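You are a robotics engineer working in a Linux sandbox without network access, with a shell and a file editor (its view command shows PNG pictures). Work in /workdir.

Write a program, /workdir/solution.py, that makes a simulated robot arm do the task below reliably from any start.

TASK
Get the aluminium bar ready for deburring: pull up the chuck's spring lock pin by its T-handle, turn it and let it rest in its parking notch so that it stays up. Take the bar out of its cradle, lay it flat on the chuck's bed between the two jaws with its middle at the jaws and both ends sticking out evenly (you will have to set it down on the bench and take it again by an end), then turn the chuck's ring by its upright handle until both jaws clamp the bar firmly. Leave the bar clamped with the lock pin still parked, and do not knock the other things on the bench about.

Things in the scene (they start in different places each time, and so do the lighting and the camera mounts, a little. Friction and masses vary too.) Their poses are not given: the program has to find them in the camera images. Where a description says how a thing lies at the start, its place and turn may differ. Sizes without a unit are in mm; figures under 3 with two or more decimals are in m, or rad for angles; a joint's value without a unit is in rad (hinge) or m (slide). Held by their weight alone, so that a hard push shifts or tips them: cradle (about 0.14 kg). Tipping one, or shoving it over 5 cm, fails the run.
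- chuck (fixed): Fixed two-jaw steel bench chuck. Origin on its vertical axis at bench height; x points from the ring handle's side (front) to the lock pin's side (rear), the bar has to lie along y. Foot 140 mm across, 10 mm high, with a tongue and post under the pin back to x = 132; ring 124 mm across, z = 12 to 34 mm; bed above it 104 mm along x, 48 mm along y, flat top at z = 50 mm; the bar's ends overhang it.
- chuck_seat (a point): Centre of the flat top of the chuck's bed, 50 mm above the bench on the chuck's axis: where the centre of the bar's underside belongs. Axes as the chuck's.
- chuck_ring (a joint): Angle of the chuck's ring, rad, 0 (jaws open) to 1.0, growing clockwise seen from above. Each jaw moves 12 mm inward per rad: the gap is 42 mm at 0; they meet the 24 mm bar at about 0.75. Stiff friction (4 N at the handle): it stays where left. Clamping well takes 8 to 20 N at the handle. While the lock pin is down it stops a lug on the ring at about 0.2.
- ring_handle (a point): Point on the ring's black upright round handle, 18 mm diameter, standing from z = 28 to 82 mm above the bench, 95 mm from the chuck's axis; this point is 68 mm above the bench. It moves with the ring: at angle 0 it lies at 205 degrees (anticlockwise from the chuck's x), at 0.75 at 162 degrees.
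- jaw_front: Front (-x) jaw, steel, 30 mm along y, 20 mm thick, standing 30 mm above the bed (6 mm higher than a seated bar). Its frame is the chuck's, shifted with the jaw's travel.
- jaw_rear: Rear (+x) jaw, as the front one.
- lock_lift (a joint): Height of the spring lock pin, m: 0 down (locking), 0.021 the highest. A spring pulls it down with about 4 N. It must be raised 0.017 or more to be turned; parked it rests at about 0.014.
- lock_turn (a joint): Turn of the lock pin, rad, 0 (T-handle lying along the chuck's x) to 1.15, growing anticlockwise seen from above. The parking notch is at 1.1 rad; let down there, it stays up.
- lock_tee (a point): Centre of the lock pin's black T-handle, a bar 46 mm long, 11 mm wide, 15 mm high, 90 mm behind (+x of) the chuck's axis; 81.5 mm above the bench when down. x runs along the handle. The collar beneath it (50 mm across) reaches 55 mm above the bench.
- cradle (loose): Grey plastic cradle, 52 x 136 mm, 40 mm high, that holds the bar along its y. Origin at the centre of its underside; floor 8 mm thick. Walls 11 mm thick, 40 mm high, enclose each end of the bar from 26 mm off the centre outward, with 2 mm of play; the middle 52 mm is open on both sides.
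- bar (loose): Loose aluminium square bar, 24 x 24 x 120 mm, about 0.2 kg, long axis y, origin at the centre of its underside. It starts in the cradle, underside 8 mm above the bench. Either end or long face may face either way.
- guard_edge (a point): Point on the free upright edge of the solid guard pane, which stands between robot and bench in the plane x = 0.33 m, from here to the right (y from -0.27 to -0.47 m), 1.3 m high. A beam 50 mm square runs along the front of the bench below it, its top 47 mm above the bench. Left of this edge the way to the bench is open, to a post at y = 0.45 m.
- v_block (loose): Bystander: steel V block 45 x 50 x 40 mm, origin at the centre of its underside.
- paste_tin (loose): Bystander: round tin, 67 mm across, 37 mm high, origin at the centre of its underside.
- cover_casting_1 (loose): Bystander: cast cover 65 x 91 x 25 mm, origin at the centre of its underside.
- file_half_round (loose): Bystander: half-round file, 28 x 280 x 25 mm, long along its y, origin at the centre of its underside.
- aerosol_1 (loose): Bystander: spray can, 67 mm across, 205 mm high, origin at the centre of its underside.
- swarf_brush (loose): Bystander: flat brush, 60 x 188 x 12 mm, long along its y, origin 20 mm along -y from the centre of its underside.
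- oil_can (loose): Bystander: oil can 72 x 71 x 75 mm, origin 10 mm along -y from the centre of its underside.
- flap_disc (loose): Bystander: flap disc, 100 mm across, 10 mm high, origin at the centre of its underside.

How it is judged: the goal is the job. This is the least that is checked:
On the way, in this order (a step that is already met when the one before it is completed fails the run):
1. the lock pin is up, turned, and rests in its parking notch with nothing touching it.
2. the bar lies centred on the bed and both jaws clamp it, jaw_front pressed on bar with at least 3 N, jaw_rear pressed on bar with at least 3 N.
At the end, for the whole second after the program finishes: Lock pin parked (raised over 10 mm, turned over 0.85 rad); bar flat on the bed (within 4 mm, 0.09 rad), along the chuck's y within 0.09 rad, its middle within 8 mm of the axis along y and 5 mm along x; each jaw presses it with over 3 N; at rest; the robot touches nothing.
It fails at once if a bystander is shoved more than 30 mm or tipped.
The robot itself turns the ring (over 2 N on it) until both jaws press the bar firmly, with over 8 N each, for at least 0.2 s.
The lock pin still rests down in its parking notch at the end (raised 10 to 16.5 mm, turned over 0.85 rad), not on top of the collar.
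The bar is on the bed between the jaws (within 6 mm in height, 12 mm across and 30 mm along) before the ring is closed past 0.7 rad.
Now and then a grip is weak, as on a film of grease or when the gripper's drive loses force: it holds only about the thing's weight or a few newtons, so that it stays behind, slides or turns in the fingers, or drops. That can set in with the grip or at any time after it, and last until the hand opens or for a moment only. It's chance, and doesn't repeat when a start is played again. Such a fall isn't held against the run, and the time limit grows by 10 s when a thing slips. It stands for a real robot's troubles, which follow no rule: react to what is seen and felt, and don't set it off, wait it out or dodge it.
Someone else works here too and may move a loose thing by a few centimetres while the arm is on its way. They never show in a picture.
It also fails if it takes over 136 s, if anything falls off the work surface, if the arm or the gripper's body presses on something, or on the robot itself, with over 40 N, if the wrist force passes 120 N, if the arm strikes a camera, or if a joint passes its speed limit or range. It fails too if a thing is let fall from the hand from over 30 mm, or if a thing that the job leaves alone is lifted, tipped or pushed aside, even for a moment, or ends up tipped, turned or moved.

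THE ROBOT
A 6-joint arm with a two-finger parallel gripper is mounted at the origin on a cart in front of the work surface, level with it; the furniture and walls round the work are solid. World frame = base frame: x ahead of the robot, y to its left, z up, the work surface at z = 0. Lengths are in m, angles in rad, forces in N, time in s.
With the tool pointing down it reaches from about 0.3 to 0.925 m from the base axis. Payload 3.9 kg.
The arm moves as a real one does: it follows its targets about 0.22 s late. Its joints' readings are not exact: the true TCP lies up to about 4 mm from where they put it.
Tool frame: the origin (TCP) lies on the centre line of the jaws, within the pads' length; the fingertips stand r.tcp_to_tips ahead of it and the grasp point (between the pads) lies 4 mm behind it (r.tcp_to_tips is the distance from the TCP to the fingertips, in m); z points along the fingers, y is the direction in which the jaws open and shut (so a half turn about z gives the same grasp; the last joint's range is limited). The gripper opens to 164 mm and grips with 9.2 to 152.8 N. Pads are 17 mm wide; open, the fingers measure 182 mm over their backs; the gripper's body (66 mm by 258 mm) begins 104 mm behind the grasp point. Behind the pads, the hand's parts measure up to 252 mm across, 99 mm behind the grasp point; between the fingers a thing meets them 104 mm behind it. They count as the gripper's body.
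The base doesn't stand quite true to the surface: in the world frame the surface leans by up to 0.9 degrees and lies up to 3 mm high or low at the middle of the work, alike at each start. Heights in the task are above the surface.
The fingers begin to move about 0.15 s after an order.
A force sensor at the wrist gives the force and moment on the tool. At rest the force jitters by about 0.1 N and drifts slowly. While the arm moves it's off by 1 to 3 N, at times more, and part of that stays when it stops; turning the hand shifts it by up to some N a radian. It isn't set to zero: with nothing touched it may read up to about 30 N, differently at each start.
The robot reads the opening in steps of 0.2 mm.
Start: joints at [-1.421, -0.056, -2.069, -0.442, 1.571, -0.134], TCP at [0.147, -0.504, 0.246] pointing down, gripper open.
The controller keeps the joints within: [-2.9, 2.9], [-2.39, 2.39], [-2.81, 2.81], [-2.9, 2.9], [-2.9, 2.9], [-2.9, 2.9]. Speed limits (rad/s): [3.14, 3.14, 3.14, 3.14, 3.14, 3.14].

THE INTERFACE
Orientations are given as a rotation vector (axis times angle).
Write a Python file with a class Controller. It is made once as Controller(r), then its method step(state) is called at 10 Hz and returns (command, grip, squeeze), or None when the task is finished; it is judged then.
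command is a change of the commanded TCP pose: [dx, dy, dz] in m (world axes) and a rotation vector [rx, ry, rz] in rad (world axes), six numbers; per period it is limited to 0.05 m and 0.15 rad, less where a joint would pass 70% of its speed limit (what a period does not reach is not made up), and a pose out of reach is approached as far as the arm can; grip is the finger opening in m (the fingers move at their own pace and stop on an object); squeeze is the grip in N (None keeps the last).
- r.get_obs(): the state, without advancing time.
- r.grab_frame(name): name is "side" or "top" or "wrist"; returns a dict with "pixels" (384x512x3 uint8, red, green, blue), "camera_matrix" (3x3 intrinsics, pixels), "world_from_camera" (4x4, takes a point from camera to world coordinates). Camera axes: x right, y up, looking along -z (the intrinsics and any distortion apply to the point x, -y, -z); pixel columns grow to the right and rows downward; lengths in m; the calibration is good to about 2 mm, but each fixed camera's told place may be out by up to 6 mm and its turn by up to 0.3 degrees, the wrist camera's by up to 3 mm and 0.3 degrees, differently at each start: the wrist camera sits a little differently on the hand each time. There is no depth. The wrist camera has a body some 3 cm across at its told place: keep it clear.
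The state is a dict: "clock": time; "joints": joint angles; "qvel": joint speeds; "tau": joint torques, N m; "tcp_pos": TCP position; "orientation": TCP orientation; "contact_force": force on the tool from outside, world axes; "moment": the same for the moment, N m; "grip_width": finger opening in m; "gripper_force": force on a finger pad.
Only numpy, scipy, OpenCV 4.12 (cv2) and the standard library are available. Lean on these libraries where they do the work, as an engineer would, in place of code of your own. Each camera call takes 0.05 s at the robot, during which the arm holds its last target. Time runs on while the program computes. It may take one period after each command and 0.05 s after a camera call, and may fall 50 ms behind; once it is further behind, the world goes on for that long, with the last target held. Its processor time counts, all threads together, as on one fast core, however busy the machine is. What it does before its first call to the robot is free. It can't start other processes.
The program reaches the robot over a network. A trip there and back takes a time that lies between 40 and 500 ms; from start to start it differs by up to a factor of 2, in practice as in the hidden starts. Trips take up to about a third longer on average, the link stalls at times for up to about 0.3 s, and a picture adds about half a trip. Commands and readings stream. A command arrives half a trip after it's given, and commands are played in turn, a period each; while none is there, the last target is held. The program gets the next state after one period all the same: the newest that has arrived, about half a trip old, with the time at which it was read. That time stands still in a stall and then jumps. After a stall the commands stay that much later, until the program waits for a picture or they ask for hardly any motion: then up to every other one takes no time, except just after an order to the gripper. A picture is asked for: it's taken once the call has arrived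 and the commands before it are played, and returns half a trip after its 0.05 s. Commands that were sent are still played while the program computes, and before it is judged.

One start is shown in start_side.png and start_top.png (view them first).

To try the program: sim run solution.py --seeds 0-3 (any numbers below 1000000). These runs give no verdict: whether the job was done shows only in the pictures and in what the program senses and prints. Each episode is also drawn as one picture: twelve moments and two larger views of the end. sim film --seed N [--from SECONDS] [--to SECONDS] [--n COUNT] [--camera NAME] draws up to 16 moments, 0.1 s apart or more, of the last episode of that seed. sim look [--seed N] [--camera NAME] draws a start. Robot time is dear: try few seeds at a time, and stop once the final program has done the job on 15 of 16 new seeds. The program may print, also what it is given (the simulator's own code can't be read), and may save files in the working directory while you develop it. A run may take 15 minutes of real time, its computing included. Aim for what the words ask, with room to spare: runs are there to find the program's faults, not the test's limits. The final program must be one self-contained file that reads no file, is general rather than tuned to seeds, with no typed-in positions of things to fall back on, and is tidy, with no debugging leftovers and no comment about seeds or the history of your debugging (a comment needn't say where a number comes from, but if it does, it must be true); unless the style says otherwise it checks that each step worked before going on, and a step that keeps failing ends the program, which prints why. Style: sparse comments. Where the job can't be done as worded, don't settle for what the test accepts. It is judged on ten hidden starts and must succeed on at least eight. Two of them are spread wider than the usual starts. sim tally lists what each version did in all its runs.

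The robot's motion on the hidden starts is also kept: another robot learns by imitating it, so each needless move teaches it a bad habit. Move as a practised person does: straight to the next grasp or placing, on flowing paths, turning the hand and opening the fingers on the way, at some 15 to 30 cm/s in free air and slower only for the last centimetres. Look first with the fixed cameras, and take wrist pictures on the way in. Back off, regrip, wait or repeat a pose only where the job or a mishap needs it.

View /workdir/start_side.png

View /workdir/start_top.png

```bash
cd /workdir; ls -la; sim --help; sim run --help; sim look --help; sim film --help; nproc; python3 -c "import numpy,scipy,cv2,sys;print(sys.version,numpy.__version__,scipy.__version__)"
```

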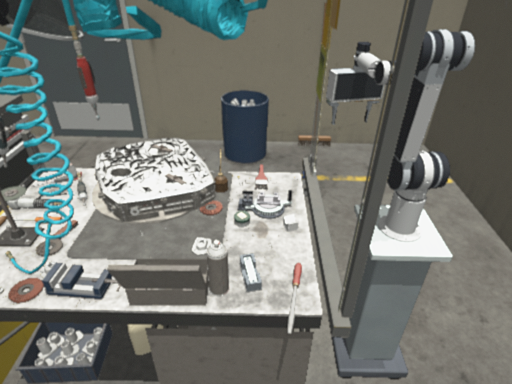

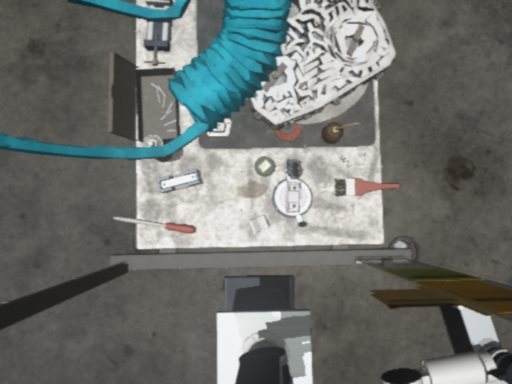

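```text
total 540
drwxr-xr-x  3 agent agent   4096 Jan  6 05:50 .
drwxr-xr-x 23 root  root    4096 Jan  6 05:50 ..
drwxr-xr-x  2 agent agent   4096 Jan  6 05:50 pics
-rw-r--r--  1 agent agent 289729 Jan  1  1970 start_side.png
-rw-r--r--  1 agent agent 245926 Jan  1  1970 start_top.png
usage: sim [-h] {run,look,film,tally} ...

positional arguments:
  {run,look,film,tally}

options:
  -h, --help            show this help message and exit
usage: sim run [-h] [--seeds SEEDS] [--film] program

positional arguments:
  program

options:
  -h, --help     show this help message and exit
  --seeds SEEDS
  --film
usage: sim look [-h] [--seed SEED] [--camera CAMERA]

options:
  -h, --help       show this help message and exit
  --seed SEED
  --camera CAMERA
usage: sim film [-h] [--seed SEED] [--from START] [--to STOP] [--n N]
                [--camera CAMERA]

options:
  -h, --help       show this help message and exit
  --seed SEED
  --from START
  --to STOP
  --n N
  --camera CAMERA
4
3.13.15 (main, Aug  5 2026, 12:25:43) [GCC 15.3.0] 2.3.5 1.16.1
```

```bash
cd /workdir; mkdir -p d; cat > probe.py <<'E'
import numpy as np, cv2, pickle, time, os
class Controller:
    def __init__(s, r):
        s.r=r
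        print([a for a in dir(r) if not a.startswith('_')], r.tcp_to_tips)
        o=r.get_obs(); print(o)
        F={n:r.grab_frame(n) for n in ('top','side','wrist')}
        for n,f in F.items():
            print(n,{k:(v if k!='pixels' else v.shape) for k,v in f.items()})
        print(r.get_obs()['clock'])
        pickle.dump((o,F),open('d/start_%d.pkl'%(time.time()*1000),'wb'))
    def step(s,st):
        return None
E
sim run probe.py --seeds 0-1; ls d pics; sim look --seed 0 --camera wrist; sim tally
```

```text
seed 0: ran (2.45 s)
  peaks (forces smoothed over 0.04 s; joint_speed as a share of its limit): {'wrist_N': 0.05, 'joint_speed': 0.0}
  printed:
    ['Unreachable', 'get_obs', 'grab_frame', 'tcp_to_tips'] 0.008
    {'clock': 0.0, 'joints': array([-1.42120532, -0.055984  , -2.06895425, -0.44137096,  1.57079619,
           -0.1342136 ]), 'qvel': array([ 4.59279671e-04, -2.34130000e-04, -6.47829371e-04, -8.25460683e-04,
           -8.29277807e-04,  6.88166263e-05]), 'tau': array([ 3.45604870e-02, -2.64375019e+01,  3.33765653e+01, -7.85424600e+00,
            2.41080419e-02,  7.21386914e-03]), 'tcp_pos': array([ 0.14696316, -0.50385866,  0.24620978]), 'orientation': array([-2.51283327e+00,  1.88460435e+00,  8.98686614e-04]), 'contact_force': array([  6.41862386,  12.21323576, -20.44930003]), 'moment': array([ 0.41825452, -0.01696296,  0.12228633]), 'gripper_force': 0.0, 'grip_width': 0.163968}
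    top {'pixels': (384, 512, 3), 'camera_matrix': array([[441.33067066,   0.        , 253.9916607 ],
           [  0.        , 441.33067066, 186.4903684 ],
           [  0.        ,   0.        ,   1.        ]]), 'world_from_camera': array([[ 0.0026729 ,  0.99670941, -0.08101358,  0.47382266],
           [-0.99999033,  0.00238118, -0.00369725,  0.05367566],
           [-0.00349217,  0.08102268,  0.99670614,  1.49865159],
           [ 0.        ,  0.        ,  0.        ,  1.        ]])}
    side {'pixels': (384, 512, 3), 'camera_matrix': array([[357.72634917,   0.        , 259.68301356],
           [  0.        , 357.72634917, 191.20396406],
           [  0.        ,   0.        ,   1.        ]]), 'world_from_camera': array([[-0.99982186, -0.01570139,  0.01047423,  0.57512694],
           [ 0.01727555, -0.53775415,  0.84292469,  1.15053256],
           [-0.00760253,  0.84295548,  0.5379296 ,  0.90350378],
           [ 0.        ,  0.        ,  0.        ,  1.        ]])}
    wrist {'pixels': (384, 512, 3), 'camera_matrix': array([[403.45417245,   0.        , 254.23865646],
           [  0.        , 403.45417245, 200.2200933 ],
           [  0.        ,   0.        ,   1.        ]]), 'world_from_camera': array([[-9.59936407e-01,  2.72895570e-01,  6.36404085e-02,
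             1.72470528e-01],
           [-2.80216877e-01, -9.34223070e-01, -2.20693808e-01,
            -5.81478539e-01],
           [-7.72024870e-04, -2.29685138e-01,  9.73264682e-01,
             4.71362892e-01],
           [ 0.00000000e+00,  0.00000000e+00,  0.00000000e+00,
             1.00000000e+00]])}
    1.0417
seed 1: ran (3.16 s)
  peaks (forces smoothed over 0.04 s; joint_speed as a share of its limit): {'wrist_N': 0.05, 'joint_speed': 0.0}
  printed:
    ['Unreachable', 'get_obs', 'grab_frame', 'tcp_to_tips'] 0.008
    {'clock': 0.0, 'joints': array([-1.42119909, -0.05597829, -2.06896294, -0.44137716,  1.57079795,
           -0.13419712]), 'qvel': array([-0.00023908,  0.00025817, -0.00049888, -0.00044718,  0.00111405,
            0.00094999]), 'tau': array([ 3.84185014e-02, -2.64608313e+01,  3.33853706e+01, -7.85160392e+00,
            4.37676246e-02,  1.66649492e-02]), 'tcp_pos': array([ 0.14696648, -0.50385548,  0.24620347]), 'orientation': array([-2.51281800e+00,  1.88461303e+00,  9.05930663e-04]), 'contact_force': array([  1.78467195, -11.73118753,  -5.27550163]), 'moment': array([ 0.03961651, -0.00237253,  0.03502798]), 'gripper_force': 0.0, 'grip_width': 0.163968}
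    top {'pixels': (384, 512, 3), 'camera_matrix': array([[441.33067066,   0.        , 253.9916607 ],
           [  0.        , 441.33067066, 186.4903684 ],
           [  0.        ,   0.        ,   1.        ]]), 'world_from_camera': array([[-1.92778864e-02,  9.98219125e-01, -5.64530116e-02,
             4.73583579e-01],
           [-9.99814114e-01, -1.92291878e-02,  1.40576855e-03,
             4.30082859e-02],
           [ 3.17719490e-04,  5.64696181e-02,  9.98404267e-01,
             1.49411365e+00],
           [ 0.00000000e+00,  0.00000000e+00,  0.00000000e+00,
             1.00000000e+00]])}
    side {'pixels': (384, 512, 3), 'camera_matrix': array([[357.72634917,   0.        , 259.68301356],
           [  0.        , 357.72634917, 191.20396406],
           [  0.        ,   0.        ,   1.        ]]), 'world_from_camera': array([[-0.99945454, -0.0208748 ,  0.02559019,  0.59278795],
           [ 0.03285759, -0.55076594,  0.83401274,  1.1554048 ],
           [-0.00331564,  0.83439866,  0.55115142,  0.92667192],
           [ 0.        ,  0.        ,  0.        ,  1.        ]])}
    wrist {'pixels': (384, 512, 3), 'camera_matrix': array([[403.45417245,   0.        , 254.23865646],
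           [  0.        , 403.45417245, 200.2200933 ],
           [  0.        ,   0.        ,   1.        ]]), 'world_from_camera': array([[-9.59936449e-01,  2.72895395e-01,  6.36405349e-02,
             1.72471838e-01],
           [-2.80216735e-01, -9.34223217e-01, -2.20693367e-01,
            -5.81478350e-01],
           [-7.71738435e-04, -2.29684750e-01,  9.73264774e-01,
             4.71361123e-01],
           [ 0.00000000e+00,  0.00000000e+00,  0.00000000e+00,
             1.00000000e+00]])}
    1.675
2 run
d:
start_1799214638627.pkl
start_1799214639491.pkl

pics:
picture: /workdir/pics/look_1.png
version 1, probe.py: 2 runs, on seeds 0-1; peak wrist force 0 N, highest fall 0 mm, largest shift of a thing to be left alone 0 mm
The program as it stands hasn't run.
```

```bash
cd /workdir; for s in 0 1 2 3 4 5 6 7; do sim look --seed $s --camera top; done; ls pics; python3 -c "
import cv2;print(cv2.imread('pics/look_2.png').shape)
import pickle,glob
ims=[]
for f in sorted(glob.glob('d/start*')):
    o,F=pickle.load(open(f,'rb'))
    ims.append(cv2.hconcat([F[n]['pixels'][:,:,::-1].copy() for n in F]))
cv2.imwrite('a.png',cv2.vconcat(ims))
"
```

View /workdir/a.png

```text
picture: /workdir/pics/look_2.png
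picture: /workdir/pics/look_3.png
picture: /workdir/pics/look_4.png
picture: /workdir/pics/look_5.png
picture: /workdir/pics/look_6.png
picture: /workdir/pics/look_7.png
picture: /workdir/pics/look_8.png
picture: /workdir/pics/look_9.png
look_1.png
look_2.png
look_3.png
look_4.png
look_5.png
look_6.png
look_7.png
look_8.png
look_9.png
(384, 512, 3)
```

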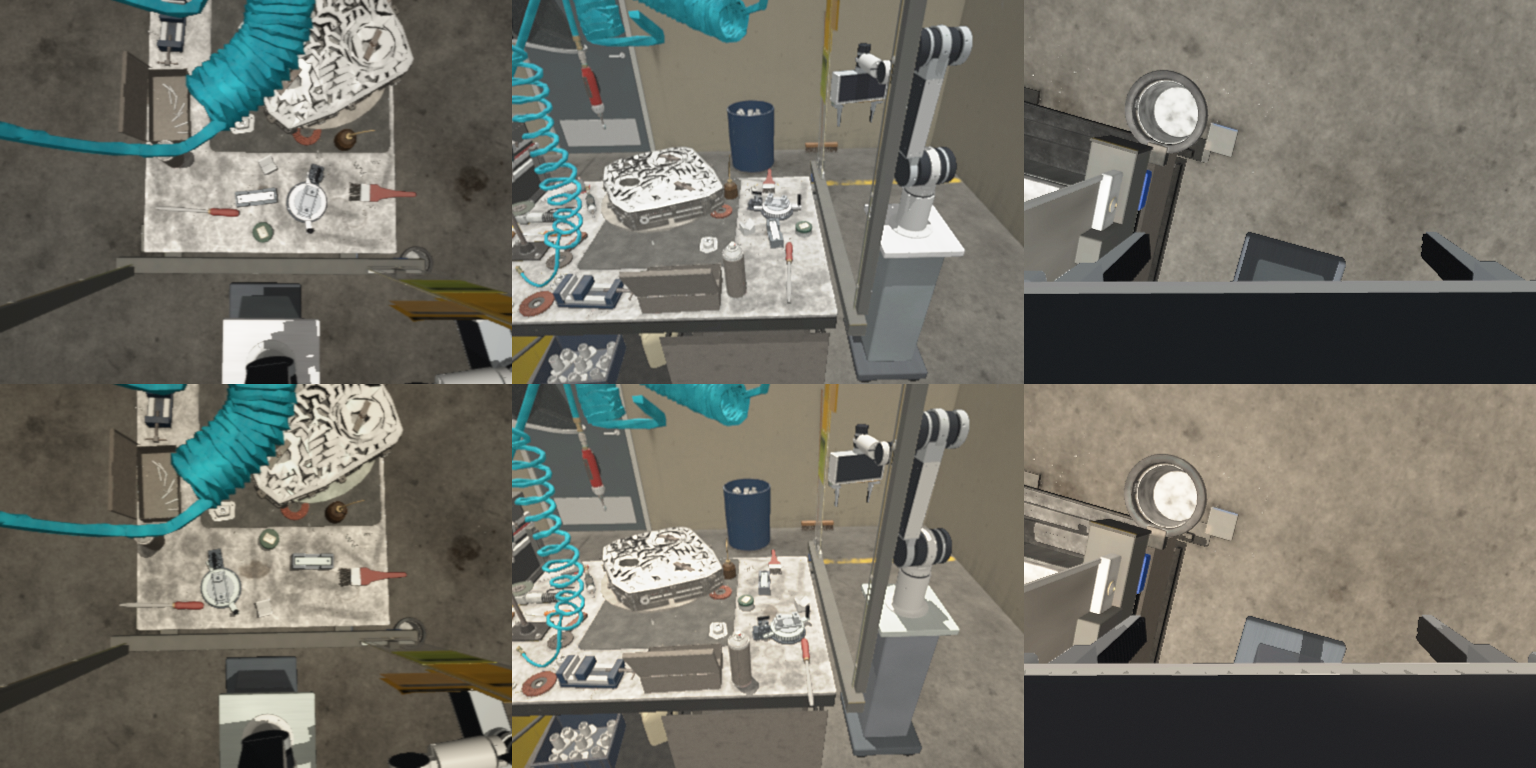

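```bash
cd /workdir; for s in 8 9 10 11 12 13 14 15; do sim look --seed $s --camera top; done >/dev/null; python3 -c "
import cv2
ims=[cv2.resize(cv2.imread('pics/look_%d.png'%i)[100:280,110:430],None,fx=1.5,fy=1.5,interpolation=cv2.INTER_CUBIC) for i in range(2,18)]
cv2.imwrite('a.png',cv2.vconcat([cv2.hconcat(ims[i:i+4]) for i in range(0,16,4)]))
"
```

View /workdir/a.png

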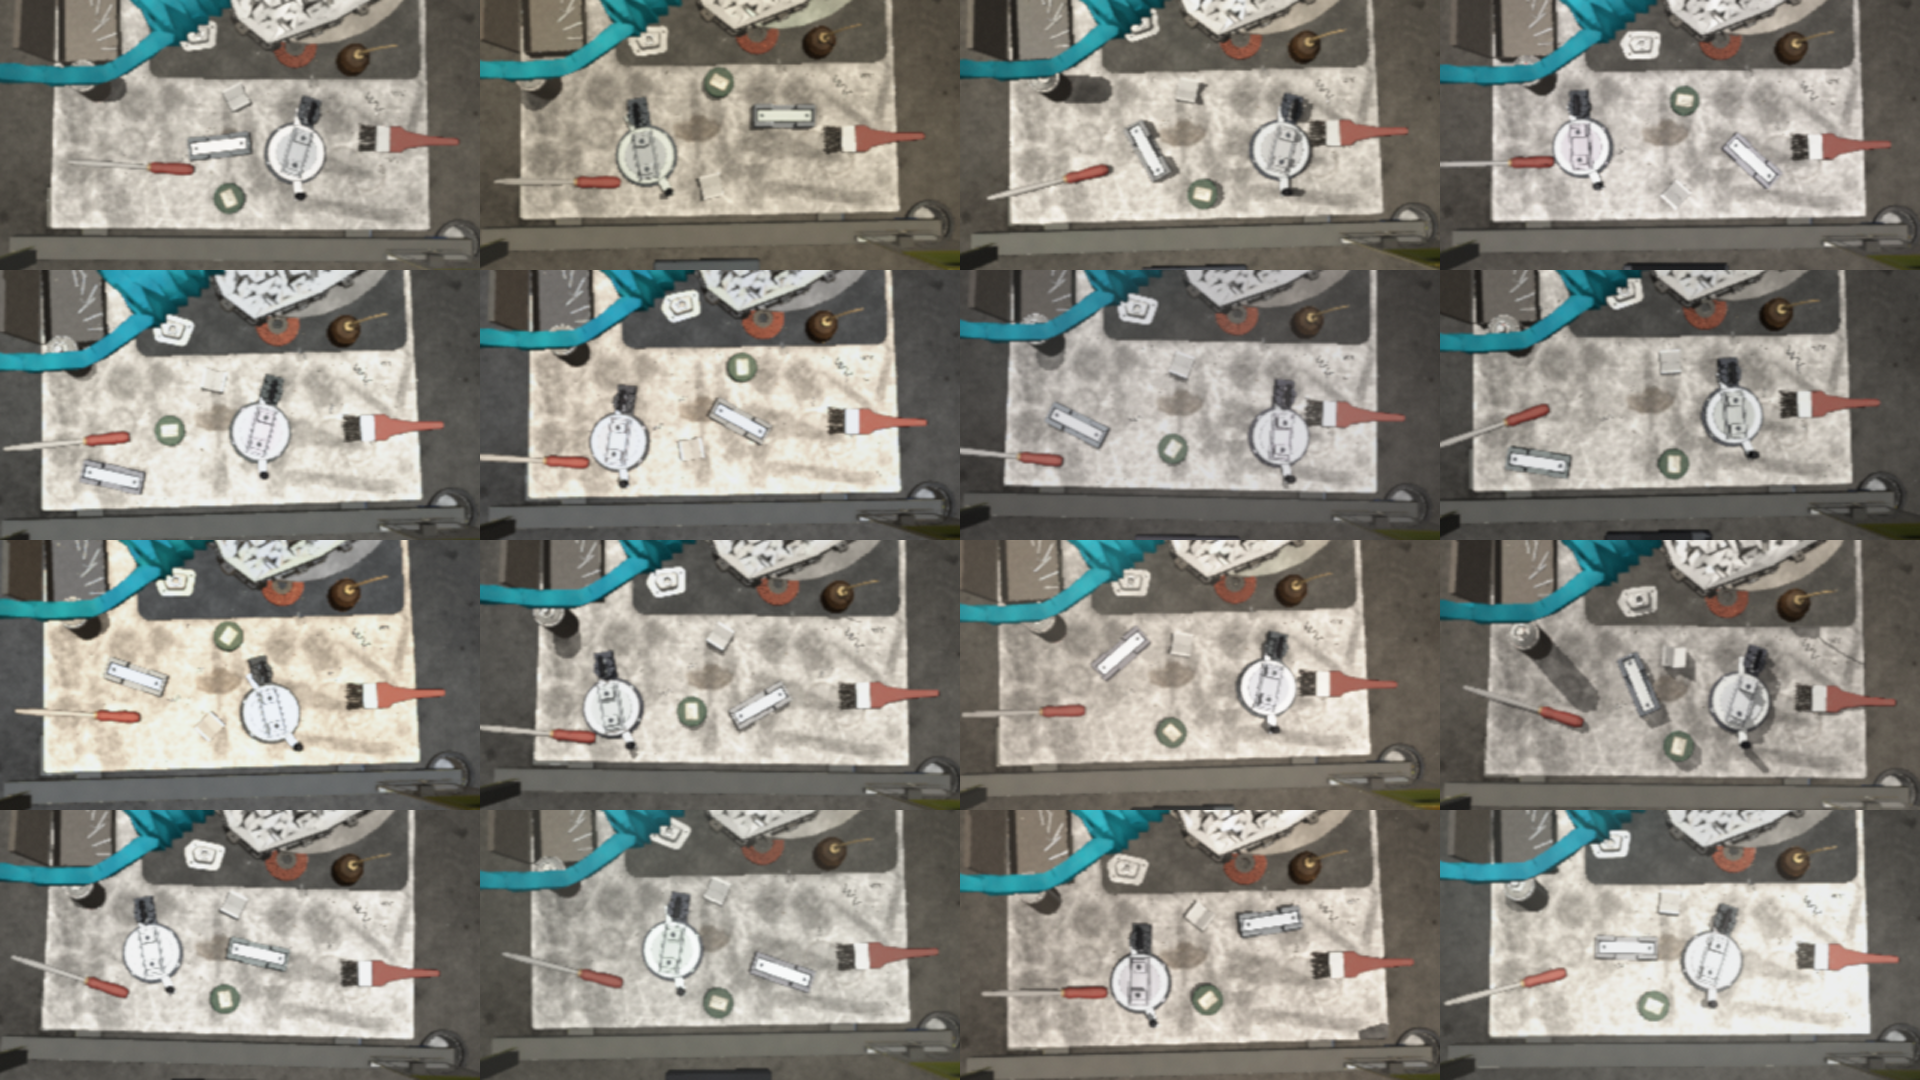

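```bash
cd /workdir; cat > v1.py <<'E'
import cv2,pickle,glob,numpy as np
def proj(f,P):
    T=f['world_from_camera'];c=(np.array(P,float)-T[:3,3])@T[:3,:3]*[1,-1,-1]
    u=c@f['camera_matrix'].T;return u[...,:2]/u[...,2:]
o,F=pickle.load(open(sorted(glob.glob('d/start*'))[0],'rb'))
out=[]
for n in ('top','side'):
    f=F[n];im=cv2.resize(f['pixels'][:,:,::-1],None,fx=2,fy=2,interpolation=cv2.INTER_CUBIC)
    for y in (-.27,-.47,.45):
        for z in np.arange(0,1.01,.1):
            cv2.circle(im,tuple(np.int32(proj(f,[.33,y,z])*2+.5).tolist()),2,(0,0,255),-1)
    for x in np.arange(.4,.81,.1):
        for y in np.arange(-.4,.41,.1):
            cv2.circle(im,tuple(np.int32(proj(f,[x,y,0])*2+.5).tolist()),2,(255,0,0),-1)
    out.append(im)
cv2.imwrite('a.png',cv2.hconcat(out))
from scipy.spatial.transform import Rotation as R
Rt=R.from_rotvec(o['orientation']).as_matrix();T=F['wrist']['world_from_camera']
print(Rt.T@(T[:3,3]-o['tcp_pos']),Rt.T@T[:3,:3])
E
python3 v1.py
```

View /workdir/a.png

```text
[ 0.08147798 -0.00277682 -0.22521772] [[ 2.16082501e-04  9.73447377e-01  2.28910805e-01]
 [ 9.99999756e-01 -3.62465753e-04  5.97433087e-04]
 [ 6.64541999e-04  2.28910620e-01 -9.73447218e-01]]
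```

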